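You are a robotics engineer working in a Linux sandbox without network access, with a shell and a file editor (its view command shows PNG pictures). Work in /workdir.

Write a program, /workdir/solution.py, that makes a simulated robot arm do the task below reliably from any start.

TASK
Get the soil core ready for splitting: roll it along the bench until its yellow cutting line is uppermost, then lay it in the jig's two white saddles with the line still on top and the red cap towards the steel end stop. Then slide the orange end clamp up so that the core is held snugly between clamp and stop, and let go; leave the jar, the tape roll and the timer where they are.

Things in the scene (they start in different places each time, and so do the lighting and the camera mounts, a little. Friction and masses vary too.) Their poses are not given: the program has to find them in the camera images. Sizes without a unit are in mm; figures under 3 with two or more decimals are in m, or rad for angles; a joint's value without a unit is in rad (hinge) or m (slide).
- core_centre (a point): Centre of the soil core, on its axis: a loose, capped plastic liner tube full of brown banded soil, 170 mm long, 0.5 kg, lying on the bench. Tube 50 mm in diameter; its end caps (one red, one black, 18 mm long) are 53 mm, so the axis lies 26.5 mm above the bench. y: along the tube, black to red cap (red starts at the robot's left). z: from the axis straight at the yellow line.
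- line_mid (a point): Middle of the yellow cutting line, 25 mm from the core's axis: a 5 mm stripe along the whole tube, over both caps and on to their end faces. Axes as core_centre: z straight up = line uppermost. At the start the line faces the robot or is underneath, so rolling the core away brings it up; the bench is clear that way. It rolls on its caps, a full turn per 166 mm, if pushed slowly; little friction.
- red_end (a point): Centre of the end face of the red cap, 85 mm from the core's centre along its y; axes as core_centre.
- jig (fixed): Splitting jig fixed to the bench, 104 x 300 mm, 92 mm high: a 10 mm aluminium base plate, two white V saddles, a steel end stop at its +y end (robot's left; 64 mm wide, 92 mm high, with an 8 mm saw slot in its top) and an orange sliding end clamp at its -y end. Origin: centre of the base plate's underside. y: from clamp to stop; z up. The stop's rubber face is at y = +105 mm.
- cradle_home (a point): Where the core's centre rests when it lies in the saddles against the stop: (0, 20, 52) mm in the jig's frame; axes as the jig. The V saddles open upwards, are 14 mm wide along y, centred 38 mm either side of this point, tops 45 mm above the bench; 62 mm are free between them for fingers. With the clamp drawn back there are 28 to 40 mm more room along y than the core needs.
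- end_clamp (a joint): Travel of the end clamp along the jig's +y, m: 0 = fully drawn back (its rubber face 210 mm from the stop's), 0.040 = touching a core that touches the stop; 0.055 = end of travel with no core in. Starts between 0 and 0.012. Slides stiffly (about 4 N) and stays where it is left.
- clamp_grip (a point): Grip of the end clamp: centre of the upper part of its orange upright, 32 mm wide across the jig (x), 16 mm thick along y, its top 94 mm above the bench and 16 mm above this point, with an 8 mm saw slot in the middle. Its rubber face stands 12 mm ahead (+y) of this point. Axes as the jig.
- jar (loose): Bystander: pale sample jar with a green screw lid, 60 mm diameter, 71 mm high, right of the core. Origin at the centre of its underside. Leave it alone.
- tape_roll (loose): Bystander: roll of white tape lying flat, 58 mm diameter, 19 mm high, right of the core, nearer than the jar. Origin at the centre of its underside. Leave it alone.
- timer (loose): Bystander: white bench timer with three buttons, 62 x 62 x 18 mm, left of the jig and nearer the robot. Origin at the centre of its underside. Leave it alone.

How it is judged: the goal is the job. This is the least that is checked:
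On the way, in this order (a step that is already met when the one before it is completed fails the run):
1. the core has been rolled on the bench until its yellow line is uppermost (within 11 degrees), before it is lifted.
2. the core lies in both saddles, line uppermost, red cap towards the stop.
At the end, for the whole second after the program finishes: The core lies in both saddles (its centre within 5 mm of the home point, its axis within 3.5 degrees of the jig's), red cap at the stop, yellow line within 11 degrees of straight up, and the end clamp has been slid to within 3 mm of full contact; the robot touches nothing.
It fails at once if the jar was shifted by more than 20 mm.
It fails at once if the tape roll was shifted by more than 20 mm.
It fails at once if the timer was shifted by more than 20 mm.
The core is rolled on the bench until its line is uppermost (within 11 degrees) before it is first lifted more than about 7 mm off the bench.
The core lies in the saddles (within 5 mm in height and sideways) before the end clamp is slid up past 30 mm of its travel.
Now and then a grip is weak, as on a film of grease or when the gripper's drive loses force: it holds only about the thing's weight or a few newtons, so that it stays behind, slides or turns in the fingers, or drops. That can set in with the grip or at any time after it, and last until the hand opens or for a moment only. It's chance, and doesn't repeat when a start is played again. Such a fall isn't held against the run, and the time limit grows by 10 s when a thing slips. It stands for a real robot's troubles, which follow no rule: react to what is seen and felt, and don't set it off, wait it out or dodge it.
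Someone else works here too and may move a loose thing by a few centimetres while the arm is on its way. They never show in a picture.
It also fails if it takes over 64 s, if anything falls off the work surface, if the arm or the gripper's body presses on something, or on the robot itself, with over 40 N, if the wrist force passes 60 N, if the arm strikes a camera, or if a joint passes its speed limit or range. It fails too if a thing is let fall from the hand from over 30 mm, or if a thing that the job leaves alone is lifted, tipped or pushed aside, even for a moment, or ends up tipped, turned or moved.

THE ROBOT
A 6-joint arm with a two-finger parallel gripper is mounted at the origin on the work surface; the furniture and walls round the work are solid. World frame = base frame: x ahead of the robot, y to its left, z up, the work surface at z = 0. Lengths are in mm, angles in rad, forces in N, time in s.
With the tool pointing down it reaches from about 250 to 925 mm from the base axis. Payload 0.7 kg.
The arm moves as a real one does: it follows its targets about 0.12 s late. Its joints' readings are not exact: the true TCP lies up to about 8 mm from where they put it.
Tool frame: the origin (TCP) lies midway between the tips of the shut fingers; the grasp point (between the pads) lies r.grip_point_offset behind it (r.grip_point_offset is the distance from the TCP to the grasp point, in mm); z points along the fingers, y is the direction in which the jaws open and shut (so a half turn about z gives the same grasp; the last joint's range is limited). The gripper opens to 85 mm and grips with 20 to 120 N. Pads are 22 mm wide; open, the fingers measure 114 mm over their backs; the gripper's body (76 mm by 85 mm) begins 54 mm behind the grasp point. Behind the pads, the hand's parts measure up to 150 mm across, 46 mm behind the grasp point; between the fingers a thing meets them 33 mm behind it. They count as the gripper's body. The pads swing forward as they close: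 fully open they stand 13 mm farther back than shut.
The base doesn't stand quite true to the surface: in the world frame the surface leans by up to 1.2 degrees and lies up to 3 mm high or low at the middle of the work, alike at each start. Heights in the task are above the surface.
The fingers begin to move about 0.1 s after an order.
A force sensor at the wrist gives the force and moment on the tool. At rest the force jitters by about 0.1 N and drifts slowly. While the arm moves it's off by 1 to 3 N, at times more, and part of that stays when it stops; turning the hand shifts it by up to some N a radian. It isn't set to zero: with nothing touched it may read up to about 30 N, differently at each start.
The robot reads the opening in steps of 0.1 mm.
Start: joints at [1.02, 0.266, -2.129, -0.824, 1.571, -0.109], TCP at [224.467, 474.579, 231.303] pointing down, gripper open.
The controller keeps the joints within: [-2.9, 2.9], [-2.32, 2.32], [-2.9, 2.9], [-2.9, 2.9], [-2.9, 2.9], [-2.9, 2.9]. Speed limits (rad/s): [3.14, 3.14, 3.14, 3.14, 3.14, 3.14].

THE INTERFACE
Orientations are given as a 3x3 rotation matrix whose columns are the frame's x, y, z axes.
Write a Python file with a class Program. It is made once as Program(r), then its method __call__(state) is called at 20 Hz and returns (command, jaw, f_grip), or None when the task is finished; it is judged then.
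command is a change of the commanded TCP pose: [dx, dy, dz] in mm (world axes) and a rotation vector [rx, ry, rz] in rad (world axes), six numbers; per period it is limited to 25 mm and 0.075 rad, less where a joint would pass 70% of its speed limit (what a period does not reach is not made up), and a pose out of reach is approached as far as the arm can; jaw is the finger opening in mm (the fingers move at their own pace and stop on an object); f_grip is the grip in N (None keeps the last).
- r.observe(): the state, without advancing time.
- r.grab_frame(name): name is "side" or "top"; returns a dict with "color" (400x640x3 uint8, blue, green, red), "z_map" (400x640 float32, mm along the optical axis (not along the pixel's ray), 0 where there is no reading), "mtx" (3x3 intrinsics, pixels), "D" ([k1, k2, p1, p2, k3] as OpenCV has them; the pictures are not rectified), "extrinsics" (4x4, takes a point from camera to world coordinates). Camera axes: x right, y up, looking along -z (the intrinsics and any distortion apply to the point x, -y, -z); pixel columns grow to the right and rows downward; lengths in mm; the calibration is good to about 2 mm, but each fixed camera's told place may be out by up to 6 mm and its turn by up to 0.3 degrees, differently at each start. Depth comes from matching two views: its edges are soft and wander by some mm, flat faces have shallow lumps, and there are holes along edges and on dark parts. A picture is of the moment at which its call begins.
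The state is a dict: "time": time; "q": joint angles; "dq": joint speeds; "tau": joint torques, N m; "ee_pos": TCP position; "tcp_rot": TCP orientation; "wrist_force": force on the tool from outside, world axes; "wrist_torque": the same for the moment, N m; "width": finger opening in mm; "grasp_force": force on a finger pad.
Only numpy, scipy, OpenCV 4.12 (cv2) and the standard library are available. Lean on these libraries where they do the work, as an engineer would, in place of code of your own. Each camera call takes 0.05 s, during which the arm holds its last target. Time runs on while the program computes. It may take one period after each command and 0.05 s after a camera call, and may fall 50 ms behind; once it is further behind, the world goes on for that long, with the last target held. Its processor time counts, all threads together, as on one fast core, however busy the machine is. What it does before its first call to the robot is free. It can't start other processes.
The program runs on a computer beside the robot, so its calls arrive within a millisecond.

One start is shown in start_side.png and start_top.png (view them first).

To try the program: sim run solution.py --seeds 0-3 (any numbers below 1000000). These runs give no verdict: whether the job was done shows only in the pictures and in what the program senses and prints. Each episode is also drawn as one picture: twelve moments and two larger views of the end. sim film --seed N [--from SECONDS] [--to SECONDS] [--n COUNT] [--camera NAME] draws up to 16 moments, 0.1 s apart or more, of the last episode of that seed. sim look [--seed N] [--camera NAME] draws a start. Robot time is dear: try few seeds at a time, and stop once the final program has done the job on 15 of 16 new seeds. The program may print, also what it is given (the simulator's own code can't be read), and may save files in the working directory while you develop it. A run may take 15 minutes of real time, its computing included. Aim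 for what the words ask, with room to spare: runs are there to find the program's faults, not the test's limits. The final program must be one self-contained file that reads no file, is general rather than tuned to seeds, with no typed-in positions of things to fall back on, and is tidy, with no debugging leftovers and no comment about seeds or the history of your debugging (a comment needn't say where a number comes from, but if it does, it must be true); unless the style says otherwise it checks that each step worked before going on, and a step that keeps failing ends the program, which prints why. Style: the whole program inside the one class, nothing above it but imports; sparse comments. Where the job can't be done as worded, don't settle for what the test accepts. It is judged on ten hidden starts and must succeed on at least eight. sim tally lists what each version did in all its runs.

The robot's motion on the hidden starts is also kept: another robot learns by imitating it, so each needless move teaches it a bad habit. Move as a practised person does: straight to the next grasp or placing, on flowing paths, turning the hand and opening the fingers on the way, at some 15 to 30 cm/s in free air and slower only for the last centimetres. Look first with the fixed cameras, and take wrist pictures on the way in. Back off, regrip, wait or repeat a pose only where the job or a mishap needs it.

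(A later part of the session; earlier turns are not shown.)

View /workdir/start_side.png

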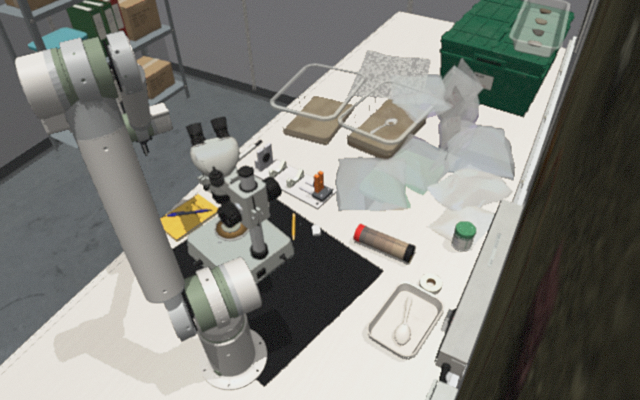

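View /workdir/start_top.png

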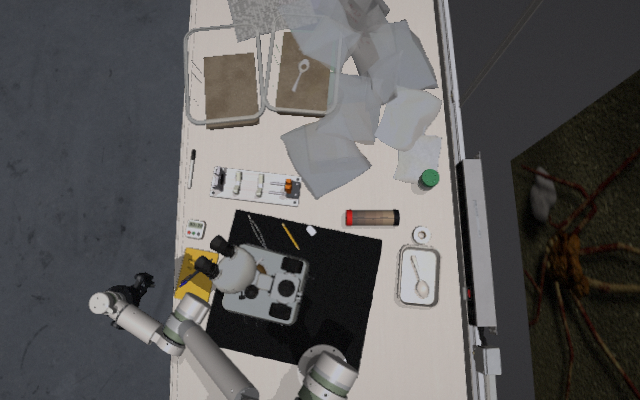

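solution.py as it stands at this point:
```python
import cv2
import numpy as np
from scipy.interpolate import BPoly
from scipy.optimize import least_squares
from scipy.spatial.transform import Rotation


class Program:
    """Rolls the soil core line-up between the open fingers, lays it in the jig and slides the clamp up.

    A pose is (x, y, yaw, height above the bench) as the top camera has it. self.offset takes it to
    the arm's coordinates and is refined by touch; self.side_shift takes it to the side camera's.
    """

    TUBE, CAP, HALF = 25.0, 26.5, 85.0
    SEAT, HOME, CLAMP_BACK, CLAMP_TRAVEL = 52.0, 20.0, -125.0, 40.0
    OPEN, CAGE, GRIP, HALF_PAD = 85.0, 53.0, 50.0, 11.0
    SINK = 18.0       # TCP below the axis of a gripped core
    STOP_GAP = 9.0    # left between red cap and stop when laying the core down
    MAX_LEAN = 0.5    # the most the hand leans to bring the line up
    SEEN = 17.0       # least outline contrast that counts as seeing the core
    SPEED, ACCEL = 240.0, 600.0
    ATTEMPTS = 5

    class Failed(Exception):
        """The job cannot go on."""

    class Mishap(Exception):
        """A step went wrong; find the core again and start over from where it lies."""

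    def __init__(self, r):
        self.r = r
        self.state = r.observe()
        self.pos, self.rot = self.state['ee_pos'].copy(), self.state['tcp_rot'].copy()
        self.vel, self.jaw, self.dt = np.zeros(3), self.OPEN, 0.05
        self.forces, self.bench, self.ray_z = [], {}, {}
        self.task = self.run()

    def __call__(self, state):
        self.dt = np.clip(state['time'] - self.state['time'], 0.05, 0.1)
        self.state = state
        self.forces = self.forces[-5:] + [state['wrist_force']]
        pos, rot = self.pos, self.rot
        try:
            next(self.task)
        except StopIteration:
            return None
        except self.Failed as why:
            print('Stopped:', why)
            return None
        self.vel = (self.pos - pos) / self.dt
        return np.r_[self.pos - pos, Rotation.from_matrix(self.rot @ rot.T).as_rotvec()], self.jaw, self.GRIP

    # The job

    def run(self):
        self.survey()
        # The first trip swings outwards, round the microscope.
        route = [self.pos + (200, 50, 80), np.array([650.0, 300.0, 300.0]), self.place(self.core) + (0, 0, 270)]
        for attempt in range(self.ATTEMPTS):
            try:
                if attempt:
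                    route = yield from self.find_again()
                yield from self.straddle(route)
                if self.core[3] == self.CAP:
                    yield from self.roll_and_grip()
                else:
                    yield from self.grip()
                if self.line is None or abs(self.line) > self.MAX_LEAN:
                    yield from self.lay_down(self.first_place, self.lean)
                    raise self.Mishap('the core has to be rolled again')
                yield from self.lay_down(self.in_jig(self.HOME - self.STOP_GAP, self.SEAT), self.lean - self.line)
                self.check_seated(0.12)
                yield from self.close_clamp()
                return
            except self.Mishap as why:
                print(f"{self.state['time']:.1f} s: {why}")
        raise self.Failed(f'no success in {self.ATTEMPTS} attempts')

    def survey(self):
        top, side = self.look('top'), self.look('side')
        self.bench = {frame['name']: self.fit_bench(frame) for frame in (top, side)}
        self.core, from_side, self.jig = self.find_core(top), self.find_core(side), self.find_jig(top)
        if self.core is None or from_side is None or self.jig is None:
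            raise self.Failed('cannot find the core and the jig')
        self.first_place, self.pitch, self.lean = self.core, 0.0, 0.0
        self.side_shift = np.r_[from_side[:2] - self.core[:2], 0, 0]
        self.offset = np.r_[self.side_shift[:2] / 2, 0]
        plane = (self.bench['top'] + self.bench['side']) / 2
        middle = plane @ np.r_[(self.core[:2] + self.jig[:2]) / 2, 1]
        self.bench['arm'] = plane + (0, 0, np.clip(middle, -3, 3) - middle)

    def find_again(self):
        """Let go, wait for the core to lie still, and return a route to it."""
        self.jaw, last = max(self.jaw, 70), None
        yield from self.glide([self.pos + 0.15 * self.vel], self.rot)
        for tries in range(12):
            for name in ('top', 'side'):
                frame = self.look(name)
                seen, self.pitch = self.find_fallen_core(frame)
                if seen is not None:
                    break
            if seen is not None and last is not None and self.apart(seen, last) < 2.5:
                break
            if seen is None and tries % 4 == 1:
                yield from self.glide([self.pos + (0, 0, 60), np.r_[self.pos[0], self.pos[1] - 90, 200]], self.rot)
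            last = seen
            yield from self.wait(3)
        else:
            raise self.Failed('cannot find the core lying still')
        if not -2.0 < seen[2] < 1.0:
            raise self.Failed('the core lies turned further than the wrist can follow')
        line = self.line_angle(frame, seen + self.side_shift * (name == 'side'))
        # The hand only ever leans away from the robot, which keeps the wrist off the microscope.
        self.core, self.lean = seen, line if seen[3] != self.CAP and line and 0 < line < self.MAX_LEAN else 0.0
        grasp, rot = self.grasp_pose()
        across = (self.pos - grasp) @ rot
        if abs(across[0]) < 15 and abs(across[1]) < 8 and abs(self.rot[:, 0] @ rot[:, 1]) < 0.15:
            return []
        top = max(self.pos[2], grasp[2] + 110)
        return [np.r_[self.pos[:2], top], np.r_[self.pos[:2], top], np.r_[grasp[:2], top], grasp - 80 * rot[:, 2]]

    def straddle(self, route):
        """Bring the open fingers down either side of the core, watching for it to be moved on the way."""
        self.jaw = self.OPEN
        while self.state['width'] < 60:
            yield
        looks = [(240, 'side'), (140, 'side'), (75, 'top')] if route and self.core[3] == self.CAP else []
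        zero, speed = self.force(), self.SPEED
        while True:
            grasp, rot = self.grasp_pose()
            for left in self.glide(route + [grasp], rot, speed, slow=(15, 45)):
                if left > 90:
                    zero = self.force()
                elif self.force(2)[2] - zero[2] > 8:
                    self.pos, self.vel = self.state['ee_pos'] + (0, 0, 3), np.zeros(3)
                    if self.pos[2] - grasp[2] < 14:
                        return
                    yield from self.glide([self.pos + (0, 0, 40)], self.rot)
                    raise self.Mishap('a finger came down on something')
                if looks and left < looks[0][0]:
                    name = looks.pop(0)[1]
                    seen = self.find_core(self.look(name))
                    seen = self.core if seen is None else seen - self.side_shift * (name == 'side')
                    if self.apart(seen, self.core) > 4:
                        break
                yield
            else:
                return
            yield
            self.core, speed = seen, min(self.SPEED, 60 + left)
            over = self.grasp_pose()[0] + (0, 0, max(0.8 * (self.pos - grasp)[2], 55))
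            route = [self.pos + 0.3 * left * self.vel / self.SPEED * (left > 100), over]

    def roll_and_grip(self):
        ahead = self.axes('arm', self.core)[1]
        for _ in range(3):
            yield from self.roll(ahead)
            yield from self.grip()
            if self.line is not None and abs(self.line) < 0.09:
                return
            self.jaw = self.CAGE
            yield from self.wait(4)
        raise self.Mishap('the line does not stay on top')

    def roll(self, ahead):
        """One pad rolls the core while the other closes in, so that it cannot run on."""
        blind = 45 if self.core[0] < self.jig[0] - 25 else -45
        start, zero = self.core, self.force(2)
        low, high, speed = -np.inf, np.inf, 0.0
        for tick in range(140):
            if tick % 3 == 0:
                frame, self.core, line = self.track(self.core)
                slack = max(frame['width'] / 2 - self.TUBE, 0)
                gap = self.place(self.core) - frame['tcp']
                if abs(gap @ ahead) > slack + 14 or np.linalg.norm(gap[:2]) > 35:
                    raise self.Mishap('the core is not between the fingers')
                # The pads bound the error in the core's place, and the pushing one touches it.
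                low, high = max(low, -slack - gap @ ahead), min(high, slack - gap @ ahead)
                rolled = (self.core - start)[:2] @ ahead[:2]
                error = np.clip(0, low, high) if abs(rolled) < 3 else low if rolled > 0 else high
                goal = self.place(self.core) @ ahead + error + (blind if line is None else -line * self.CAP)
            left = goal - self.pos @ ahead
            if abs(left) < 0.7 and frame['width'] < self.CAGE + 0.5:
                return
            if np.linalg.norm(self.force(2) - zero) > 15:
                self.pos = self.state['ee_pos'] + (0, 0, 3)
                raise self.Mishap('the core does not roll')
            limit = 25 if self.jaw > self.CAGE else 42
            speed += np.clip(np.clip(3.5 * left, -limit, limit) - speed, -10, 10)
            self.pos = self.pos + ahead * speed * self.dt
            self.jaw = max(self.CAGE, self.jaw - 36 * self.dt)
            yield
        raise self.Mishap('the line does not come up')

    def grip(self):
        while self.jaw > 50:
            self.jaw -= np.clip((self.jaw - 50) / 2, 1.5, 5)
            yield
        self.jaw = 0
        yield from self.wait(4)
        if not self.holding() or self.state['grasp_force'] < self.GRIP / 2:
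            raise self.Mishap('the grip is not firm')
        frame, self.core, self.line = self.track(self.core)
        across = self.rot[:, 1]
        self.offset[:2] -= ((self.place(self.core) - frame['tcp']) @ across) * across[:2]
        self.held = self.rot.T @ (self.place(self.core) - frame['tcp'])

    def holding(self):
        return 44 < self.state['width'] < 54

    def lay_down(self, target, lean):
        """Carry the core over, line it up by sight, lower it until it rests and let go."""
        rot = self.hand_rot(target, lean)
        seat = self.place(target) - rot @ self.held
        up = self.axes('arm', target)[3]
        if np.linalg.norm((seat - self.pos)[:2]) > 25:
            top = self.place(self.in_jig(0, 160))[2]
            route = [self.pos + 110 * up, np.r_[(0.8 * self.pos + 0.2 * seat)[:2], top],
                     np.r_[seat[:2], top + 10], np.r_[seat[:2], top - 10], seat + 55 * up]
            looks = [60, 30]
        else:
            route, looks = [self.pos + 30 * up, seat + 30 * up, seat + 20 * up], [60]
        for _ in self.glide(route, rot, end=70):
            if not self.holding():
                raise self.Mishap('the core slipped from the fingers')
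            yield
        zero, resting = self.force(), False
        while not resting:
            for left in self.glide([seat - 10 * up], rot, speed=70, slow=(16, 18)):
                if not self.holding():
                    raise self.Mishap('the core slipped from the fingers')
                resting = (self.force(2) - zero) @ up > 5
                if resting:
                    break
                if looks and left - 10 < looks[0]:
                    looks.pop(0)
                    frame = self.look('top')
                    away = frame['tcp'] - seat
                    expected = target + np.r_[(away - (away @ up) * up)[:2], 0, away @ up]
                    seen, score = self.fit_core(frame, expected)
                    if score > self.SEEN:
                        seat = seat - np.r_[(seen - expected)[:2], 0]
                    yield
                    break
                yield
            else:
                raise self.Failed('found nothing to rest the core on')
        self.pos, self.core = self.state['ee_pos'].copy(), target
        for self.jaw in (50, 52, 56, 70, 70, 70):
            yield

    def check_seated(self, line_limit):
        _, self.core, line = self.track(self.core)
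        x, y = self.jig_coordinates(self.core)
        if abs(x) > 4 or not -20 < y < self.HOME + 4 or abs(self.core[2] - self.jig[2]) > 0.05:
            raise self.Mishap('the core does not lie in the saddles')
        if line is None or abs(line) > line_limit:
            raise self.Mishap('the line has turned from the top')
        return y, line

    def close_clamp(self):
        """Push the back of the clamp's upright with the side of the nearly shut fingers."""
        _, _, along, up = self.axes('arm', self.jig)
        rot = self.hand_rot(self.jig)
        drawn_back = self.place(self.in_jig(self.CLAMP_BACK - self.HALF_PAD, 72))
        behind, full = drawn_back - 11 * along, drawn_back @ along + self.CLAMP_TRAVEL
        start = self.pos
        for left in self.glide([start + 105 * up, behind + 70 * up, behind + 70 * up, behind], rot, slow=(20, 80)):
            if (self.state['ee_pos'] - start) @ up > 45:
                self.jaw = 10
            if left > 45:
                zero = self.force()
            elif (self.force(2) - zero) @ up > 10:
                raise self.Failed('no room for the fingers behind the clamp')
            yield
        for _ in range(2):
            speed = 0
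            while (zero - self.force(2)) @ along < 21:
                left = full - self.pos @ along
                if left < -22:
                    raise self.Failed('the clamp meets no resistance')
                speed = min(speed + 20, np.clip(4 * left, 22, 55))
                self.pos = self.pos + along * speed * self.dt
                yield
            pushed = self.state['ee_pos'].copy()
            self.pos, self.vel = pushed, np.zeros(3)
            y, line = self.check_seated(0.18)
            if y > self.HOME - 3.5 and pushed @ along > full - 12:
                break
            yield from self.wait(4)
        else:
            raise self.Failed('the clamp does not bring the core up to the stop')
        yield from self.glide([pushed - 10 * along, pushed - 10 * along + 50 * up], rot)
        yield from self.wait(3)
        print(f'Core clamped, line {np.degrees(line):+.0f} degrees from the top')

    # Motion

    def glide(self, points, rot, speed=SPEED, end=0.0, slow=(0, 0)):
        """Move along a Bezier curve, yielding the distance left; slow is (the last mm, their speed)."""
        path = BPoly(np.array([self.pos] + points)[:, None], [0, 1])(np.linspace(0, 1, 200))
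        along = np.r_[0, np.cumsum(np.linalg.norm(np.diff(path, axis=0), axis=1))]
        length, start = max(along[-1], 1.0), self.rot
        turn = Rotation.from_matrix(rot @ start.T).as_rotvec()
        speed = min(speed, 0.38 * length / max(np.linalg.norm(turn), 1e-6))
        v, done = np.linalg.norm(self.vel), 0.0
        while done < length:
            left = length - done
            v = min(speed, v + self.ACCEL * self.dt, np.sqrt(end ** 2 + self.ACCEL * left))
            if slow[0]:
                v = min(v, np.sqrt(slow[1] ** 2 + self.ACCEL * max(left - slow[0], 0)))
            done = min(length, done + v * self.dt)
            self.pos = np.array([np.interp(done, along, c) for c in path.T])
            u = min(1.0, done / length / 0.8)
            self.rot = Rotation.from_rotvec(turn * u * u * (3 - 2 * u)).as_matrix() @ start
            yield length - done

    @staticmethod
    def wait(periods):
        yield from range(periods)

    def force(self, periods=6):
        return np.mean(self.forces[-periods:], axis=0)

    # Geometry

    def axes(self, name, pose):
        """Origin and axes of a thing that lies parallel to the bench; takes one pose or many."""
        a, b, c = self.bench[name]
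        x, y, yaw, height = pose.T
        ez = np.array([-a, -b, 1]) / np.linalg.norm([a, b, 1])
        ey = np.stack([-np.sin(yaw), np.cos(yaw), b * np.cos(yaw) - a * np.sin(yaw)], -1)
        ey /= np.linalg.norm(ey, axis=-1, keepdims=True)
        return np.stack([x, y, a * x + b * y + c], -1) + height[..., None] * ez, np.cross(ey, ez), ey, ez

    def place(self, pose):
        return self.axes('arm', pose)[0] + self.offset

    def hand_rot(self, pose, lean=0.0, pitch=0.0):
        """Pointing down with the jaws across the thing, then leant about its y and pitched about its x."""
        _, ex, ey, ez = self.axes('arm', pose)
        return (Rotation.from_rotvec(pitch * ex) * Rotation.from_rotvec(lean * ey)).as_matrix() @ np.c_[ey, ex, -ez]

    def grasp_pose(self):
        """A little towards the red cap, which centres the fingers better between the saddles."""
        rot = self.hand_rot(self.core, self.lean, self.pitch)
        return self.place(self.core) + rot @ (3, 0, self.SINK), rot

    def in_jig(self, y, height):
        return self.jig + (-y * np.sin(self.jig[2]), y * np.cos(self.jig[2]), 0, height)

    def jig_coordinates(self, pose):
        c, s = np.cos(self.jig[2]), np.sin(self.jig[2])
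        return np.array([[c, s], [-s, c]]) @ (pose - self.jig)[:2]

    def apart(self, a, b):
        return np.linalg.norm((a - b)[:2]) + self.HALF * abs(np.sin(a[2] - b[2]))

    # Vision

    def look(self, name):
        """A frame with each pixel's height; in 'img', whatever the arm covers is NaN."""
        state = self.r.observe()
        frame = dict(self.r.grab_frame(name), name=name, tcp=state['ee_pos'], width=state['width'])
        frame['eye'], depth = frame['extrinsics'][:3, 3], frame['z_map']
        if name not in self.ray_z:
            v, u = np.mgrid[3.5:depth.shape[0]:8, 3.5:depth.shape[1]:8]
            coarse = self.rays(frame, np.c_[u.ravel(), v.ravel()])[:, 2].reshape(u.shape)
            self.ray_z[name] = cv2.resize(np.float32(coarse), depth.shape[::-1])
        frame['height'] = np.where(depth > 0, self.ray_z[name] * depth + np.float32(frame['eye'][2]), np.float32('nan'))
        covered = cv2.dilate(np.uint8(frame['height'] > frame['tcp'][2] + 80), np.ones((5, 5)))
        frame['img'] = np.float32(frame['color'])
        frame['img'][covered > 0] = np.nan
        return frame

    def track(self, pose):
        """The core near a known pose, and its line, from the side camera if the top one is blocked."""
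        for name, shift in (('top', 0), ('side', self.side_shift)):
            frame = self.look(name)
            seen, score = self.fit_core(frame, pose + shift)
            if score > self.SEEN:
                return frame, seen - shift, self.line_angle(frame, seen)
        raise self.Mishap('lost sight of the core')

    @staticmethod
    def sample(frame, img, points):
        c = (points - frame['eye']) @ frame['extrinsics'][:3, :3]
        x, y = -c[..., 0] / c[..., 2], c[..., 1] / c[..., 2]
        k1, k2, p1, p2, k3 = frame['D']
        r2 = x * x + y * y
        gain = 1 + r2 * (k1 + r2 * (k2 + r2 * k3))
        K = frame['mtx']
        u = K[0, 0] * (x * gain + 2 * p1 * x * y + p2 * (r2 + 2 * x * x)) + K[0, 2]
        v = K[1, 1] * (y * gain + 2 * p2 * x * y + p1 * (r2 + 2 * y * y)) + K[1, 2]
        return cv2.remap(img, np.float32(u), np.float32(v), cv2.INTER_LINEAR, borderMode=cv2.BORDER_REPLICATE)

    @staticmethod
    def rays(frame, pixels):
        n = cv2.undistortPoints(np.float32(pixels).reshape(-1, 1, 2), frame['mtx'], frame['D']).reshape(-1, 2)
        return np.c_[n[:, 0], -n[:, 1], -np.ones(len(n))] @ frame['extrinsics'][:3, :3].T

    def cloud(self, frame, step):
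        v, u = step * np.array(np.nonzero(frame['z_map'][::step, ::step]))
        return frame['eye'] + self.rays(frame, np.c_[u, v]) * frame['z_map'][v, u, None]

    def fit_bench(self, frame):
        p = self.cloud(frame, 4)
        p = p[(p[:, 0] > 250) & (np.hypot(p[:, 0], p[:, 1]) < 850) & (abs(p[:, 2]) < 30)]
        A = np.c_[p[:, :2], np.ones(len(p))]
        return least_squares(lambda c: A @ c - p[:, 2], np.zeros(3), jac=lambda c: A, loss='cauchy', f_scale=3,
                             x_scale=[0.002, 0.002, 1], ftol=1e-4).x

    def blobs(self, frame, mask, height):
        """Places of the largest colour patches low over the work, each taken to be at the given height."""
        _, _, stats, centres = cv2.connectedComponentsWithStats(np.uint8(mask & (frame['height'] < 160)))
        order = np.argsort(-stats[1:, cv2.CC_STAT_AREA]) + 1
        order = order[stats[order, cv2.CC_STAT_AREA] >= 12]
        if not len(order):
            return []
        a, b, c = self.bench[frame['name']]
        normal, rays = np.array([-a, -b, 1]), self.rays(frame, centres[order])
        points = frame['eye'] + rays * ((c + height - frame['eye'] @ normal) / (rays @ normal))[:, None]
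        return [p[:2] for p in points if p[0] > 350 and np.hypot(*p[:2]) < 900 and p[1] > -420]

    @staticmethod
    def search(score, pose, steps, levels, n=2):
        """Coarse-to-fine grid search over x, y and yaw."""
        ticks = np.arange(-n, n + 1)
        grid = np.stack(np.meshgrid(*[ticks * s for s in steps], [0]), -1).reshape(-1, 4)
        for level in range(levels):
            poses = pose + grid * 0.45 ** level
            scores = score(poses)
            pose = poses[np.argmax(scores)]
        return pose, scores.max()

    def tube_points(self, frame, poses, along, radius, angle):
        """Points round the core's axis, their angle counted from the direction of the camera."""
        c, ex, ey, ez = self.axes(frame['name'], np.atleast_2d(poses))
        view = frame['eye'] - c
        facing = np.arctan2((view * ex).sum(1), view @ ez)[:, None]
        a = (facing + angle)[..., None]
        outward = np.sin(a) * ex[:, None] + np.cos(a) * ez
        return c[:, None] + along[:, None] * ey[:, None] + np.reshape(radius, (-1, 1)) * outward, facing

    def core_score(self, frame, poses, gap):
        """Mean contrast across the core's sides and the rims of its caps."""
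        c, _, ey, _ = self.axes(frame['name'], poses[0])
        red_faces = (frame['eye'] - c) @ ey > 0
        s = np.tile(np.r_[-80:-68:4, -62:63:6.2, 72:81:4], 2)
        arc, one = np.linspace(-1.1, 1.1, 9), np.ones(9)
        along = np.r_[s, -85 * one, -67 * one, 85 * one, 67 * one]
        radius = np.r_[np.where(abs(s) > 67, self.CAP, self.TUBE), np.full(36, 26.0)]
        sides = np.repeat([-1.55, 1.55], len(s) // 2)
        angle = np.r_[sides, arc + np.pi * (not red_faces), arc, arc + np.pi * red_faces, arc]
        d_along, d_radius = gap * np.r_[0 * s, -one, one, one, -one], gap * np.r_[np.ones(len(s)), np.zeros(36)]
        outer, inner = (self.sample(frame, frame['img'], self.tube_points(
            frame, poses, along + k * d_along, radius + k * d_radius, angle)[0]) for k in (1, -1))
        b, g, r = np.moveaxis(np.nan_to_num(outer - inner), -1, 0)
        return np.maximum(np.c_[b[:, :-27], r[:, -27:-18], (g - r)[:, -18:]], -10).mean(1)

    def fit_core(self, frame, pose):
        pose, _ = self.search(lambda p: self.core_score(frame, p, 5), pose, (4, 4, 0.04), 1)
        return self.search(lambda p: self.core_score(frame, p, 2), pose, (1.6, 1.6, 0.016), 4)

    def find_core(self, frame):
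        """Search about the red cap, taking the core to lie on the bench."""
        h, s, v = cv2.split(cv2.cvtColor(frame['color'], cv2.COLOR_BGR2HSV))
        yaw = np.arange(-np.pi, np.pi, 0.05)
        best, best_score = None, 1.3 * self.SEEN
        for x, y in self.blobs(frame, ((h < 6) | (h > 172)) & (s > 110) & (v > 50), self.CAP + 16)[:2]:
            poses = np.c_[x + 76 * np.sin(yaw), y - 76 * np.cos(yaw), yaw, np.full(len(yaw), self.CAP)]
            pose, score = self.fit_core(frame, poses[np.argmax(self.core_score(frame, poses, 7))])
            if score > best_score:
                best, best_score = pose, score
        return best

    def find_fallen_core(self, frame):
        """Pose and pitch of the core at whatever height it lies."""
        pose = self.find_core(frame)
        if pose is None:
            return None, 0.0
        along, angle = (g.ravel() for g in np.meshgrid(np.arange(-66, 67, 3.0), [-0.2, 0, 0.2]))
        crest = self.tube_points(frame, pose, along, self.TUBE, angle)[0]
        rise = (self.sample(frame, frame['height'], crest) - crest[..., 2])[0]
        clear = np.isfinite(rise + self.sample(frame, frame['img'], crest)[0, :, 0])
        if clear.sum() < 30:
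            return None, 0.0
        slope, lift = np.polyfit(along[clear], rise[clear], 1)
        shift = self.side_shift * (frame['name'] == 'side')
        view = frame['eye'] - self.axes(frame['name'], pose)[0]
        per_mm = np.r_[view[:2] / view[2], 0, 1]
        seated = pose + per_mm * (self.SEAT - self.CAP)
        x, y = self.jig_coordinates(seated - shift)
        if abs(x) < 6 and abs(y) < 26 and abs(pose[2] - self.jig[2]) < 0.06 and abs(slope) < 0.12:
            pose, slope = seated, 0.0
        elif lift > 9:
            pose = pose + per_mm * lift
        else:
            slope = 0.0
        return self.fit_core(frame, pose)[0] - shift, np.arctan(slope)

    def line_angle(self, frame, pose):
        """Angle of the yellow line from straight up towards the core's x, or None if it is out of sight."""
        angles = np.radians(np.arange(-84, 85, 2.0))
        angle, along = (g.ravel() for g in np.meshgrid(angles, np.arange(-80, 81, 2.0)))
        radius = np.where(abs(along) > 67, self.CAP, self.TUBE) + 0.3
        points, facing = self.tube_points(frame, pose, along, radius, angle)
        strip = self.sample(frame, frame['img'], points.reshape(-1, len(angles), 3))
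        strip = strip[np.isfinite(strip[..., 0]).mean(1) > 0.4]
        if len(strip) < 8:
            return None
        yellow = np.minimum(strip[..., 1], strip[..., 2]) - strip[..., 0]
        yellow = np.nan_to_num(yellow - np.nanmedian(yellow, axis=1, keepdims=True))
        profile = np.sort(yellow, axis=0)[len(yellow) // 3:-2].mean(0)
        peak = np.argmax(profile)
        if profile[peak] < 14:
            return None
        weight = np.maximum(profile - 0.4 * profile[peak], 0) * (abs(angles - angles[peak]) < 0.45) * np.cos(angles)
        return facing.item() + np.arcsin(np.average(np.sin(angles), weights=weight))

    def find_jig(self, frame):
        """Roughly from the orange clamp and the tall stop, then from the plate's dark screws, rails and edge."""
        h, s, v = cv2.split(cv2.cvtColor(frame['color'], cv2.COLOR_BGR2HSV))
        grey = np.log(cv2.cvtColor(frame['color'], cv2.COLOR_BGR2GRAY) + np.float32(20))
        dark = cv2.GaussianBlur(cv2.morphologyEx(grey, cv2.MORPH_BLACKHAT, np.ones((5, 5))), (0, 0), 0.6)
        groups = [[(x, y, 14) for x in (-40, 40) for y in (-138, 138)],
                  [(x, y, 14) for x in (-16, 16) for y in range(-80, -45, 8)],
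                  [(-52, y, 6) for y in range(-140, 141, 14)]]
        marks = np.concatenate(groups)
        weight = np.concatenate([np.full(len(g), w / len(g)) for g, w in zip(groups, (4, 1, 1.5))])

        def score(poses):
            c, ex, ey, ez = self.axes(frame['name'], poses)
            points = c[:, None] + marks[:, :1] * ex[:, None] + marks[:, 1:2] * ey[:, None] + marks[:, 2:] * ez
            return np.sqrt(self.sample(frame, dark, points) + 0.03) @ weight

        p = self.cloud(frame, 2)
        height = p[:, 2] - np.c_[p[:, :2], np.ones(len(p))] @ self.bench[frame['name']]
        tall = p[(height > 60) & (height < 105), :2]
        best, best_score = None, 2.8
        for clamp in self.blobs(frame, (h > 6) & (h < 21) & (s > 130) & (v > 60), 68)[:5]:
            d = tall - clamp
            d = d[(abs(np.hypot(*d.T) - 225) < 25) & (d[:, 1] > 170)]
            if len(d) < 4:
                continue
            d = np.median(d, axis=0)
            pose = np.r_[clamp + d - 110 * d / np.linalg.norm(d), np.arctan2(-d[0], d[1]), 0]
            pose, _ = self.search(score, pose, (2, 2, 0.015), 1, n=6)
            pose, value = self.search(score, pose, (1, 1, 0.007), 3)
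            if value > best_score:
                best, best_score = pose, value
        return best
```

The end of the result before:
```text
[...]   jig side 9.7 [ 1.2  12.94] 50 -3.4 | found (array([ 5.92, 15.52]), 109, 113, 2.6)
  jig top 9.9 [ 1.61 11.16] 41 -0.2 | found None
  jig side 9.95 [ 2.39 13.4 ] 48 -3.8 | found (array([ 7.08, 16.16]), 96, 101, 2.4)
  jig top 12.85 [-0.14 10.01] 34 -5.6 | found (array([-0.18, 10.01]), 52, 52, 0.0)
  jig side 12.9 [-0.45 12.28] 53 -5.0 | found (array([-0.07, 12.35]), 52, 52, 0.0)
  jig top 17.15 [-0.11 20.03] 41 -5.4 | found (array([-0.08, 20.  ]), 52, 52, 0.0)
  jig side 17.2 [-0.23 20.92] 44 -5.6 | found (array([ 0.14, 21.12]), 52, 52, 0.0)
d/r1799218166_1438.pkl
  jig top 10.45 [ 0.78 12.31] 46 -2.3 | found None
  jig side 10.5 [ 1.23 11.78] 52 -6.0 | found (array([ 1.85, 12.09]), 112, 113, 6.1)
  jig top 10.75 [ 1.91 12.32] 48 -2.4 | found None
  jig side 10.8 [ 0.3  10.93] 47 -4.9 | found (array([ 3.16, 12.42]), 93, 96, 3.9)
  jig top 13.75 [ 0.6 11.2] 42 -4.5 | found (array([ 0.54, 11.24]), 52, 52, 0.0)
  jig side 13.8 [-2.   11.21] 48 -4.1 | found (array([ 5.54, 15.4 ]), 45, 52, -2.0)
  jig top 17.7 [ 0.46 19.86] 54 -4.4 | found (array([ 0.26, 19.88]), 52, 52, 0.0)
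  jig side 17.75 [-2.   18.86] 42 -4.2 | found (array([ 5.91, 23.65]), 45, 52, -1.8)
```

```bash
cd /workdir; python3 - <<'E'
s=open('solution.py').read()
def rep(a,b):
    global s
    assert s.count(a)==1,a
    s=s.replace(a,b)
rep(s[s.index("        for attempt in range(self.ATTEMPTS):"):s.index("    def survey")],'''        for attempt in range(self.ATTEMPTS):
            try:
                if attempt:
                    yield from self.find_again()
                    if not self.fault_in_saddles():
                        break
                    route = self.route_to_core()
                yield from self.core_to_saddles(route)
                break
            except self.Mishap as why:
                print(f"{self.state['time']:.1f} s: {why}")
        else:
            raise self.Failed(f'the core is not in place after {self.ATTEMPTS} attempts')
        try:
            yield from self.close_clamp()
        except self.Mishap as why:
            raise self.Failed(why)

    def core_to_saddles(self, route):
        yield from self.straddle(route)
        yield from self.roll_and_grip() if self.on_bench() else self.grip()
        if self.line is None or abs(self.line) > self.MAX_LEAN:
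            yield from self.lay_down(self.first_place, self.lean)
            raise self.Mishap('the core has to be rolled again')
        yield from self.lay_down(self.in_jig(self.HOME - self.STOP_GAP, self.SEAT), self.lean - self.line)
        self.track()
        if fault := self.fault_in_saddles():
            raise self.Mishap(fault)

    def on_bench(self):
        return self.core[3] < self.CAP + 1

    def fault_in_saddles(self, line_limit=0.12):
        x, y = self.jig_coordinates(self.core)
        if (abs(x) > 4 or not -20 < y < self.HOME + 4 or abs(self.core[2] - self.jig[2]) > 0.05
                or abs(self.core[3] - self.SEAT) > 1):
            return 'the core does not lie in the saddles'
        if self.line is None or abs(self.line) > line_limit:
            return 'the line has turned from the top'
        return None

''')
rep('"""Let go, wait for the core to lie still, and return a route to it."""','"""Let go and look until the core lies still."""')
rep(s[s.index("        if not -2.0 < seen[2]"):s.index("        grasp, rot = self.grasp_pose()\n        across")],'''        self.core, self.line = seen, self.line_angle(frame, seen + self.side_shift * (name == 'side'))

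    def route_to_core(self):
        if not -2.0 < self.core[2] < 1.0:
            raise self.Failed('the core lies turned further than the wrist can follow')
        # The hand only ever leans away from the robot, which keeps the wrist off the microscope.
        can_lean = not self.on_bench() and self.line is not None and 0 < self.line < self.MAX_LEAN
        self.lean = self.line if can_lean else 0.0
''')
rep("if route and self.core[3] == self.CAP else","if route and self.on_bench() else")
rep("frame, self.core, line = self.track(self.core)\n                slack","frame = self.track()\n                slack")
rep("(blind if line is None else -line * self.CAP)","(blind if self.line is None else -self.line * self.CAP)")
rep("frame, self.core, self.line = self.track(self.core)","frame = self.track()")
rep(s[s.index("    def check_seated"):s.index("    def close_clamp")],"")
rep("if np.linalg.norm((seat - self.pos)[:2]) > 25:","if self.apart(self.core, target) > 40 or abs(self.core[3] - target[3]) > 1:")
rep('''        start = self.pos
        for left in self.glide([start + 105 * up, behind + 70 * up, behind + 70 * up, behind], rot, slow=(20, 80)):
            if (self.state['ee_pos'] - start) @ up > 45:
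''','''        over = behind + 70 * up
        rise = self.pos + max((over - self.pos) @ up, 0) * up
        for left in self.glide([rise, over, over, behind], rot, slow=(20, 80)):
            if (self.state['ee_pos'] - behind) @ up > 12:
''')
rep(s[s.index("        for _ in range(2):\n            speed = 0"):s.index("    # Motion")],'''        for push in (21, 30):
            speed = 0
            while (zero - self.force(2)) @ along < push:
                left = full - self.pos @ along
                if left < -25:
                    raise self.Failed('the clamp meets no resistance')
                speed = min(speed + 20, np.clip(4 * left, 22, 55))
                self.pos = self.pos + along * speed * self.dt
                yield
            pushed = self.state['ee_pos'].copy()
            self.track()
            snug = self.jig_coordinates(self.core)[1] > self.HOME - 3 and pushed @ along > full - 14
            if snug:
                break
        self.vel = np.zeros(3)
        yield from self.glide([pushed - 10 * along, pushed - 10 * along + 50 * up], rot)
        yield from self.wait(2)
        if not snug:
            raise self.Failed('the clamp does not bring the core up to the stop')
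        self.track()
        if fault := self.fault_in_saddles(0.19):
            raise self.Failed(fault)
        print(f'Core clamped, line {np.degrees(self.line):+.0f} degrees from the top')

''')
rep(s[s.index("    def track(self"):s.index("        raise self.Mishap('lost sight")],'''    def track(self):
        """Update the core's pose and line, from the side camera if the top one is blocked."""
        for name, shift in (('top', 0), ('side', self.side_shift)):
            frame = self.look(name)
            seen, score = self.fit_core(frame, self.core + shift)
            if score > self.SEEN:
                self.core, self.line = seen - shift, self.line_angle(frame, seen)
                return frame
''')
rep("if abs(x) < 6 and abs(y) < 26","if abs(x) < 8 and abs(y) < 26")
open('solution.py','w').write(s)
E
python3 --version
cat > dbg.sh <<'E'
#!/bin/bash
sed 's/^class Program:/class Base:/' solution.py > dbg.py
cat >> dbg.py <<'P'

import pickle, time, os
np.set_printoptions(precision=1, suppress=True)
dg=lambda a: None if a is None else round(float(np.degrees(a)),1)
class Program(Base):
    def __init__(s, r):
        s.log=[]; s.fr=[]; super().__init__(r)
    def look(s,n):
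        t=s.r.observe()['time']; f=super().look(n); s.fr.append((t,{k:v for k,v in f.items() if k not in('img','height')})); return f
    def T(s): return f"[{s.state['time']:.2f}]"
    def grip(s):
        yield from super().grip(); print(s.T(),'grip',s.core,dg(s.core[2]),'line',dg(s.line),'off',s.offset,'held',s.held)
    def find_again(s):
        yield from super().find_again(); print(s.T(),'found',s.core,dg(s.core[2]),'jigxy',s.jig_coordinates(s.core),'line',dg(s.line),'pitch',dg(s.pitch))
    def fault_in_saddles(s,*a):
        print(s.T(),'seat',s.jig_coordinates(s.core),dg(s.core[2]-s.jig[2]),'line',dg(s.line)); return super().fault_in_saddles(*a)
    def __call__(s,st):
        o=super().__call__(st); s.log.append(dict(st,cmd=s.pos.copy(),jaw=s.jaw))
        if o is None:
            f=s.look('side'); c,q=s.fit_core(f,s.core+s.side_shift); print('side line',dg(s.line_angle(f,c)))
            n=f'/workdir/d/s{int(time.time())}_{os.getpid()}.pkl'; print(n)
            pickle.dump((s.log,s.fr,s.bench,s.jig),open(n,'wb'))
        return o
P
[ -n "$2" ] && cat $2 >> dbg.py
sim run dbg.py --seeds $1 | grep -v 'printed:'
E
./dbg.sh 3,6,8,9
```

```text
Python 3.13.15
seed 3: ran (16.97 s, 0.07 s of it while the program computed)
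  peaks (forces smoothed over 0.04 s; joint_speed as a share of its limit): {'wrist_N': 28.7, 'joint_speed': 0.33}; upsets: ['core was moved 25 mm at 3.1 s']
    [7.42] grip [ 524.4 -162.5   -0.    26.5] -2.3 line -2.6 off [-2.5  0.3  0. ] held [ -3.6   0.  -17.2]
    [11.37] seat [ 0.3 12.3] -0.5 line -0.5
    [15.57] seat [ 0.3 19.4] -0.4 line -1.0
    Core clamped, line -1 degrees from the top
    side line -2.4
    /workdir/d/s1799218706_1584.pkl
seed 6: ran (16.26 s, 0.16 s of it while the program computed)
  peaks (forces smoothed over 0.04 s; joint_speed as a share of its limit): {'wrist_N': 29.19, 'joint_speed': 0.26}
    [6.56] grip [ 514.7 -175.5   -0.1   26.5] -7.2 line -2.2 off [-3.1  2.3  0. ] held [ -3.8   0.  -17.2]
    [10.81] seat [ 0.2 11.7] -0.2 line -0.2
    [14.86] seat [ 0.1 19.9] 0.0 line -0.4
    Core clamped, line -0 degrees from the top
    side line -0.3
    /workdir/d/s1799218710_1583.pkl
seed 8: ran (16.28 s, 0.13 s of it while the program computed)
  peaks (forces smoothed over 0.04 s; joint_speed as a share of its limit): {'wrist_N': 32.33, 'joint_speed': 0.25}; upsets: ['core was moved 16 mm at 3.6 s']
    [6.78] grip [ 517.6 -122.4    0.    26.5] 2.4 line -1.6 off [-0.4 -4.8  0. ] held [ -3.6  -0.  -17.3]
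    [10.68] seat [ 1.1 11.4] -0.2 line -1.6
    [14.88] seat [ 0.6 19. ] -0.4 line -0.8
    Core clamped, line -1 degrees from the top
    side line -0.5
    /workdir/d/s1799218774_1587.pkl
seed 9: ran (16.55 s, 0.1 s of it while the program computed)
  peaks (forces smoothed over 0.04 s; joint_speed as a share of its limit): {'wrist_N': 35.31, 'joint_speed': 0.23}; upsets: ['core was moved 22 mm at 3.6 s']
    [7.05] grip [ 533.1 -180.1    0.    26.5] 2.5 line 0.1 off [-9.3  2.6  0. ] held [ -3.5   0.  -17.2]
    [11.35] seat [ 0.7 11.9] 0.6 line 0.7
    [15.15] seat [ 0.6 20.9] 0.5 line 0.6
    Core clamped, line +1 degrees from the top
    side line 1.5
    /workdir/d/s1799218775_1589.pkl
seed 3 drawn, picture: /workdir/pics/film_24_3.png
seed 6 drawn, picture: /workdir/pics/film_24_6.png
seed 8 drawn, picture: /workdir/pics/film_24_8.png
seed 9 drawn, picture: /workdir/pics/film_24_9.png
4 run
```

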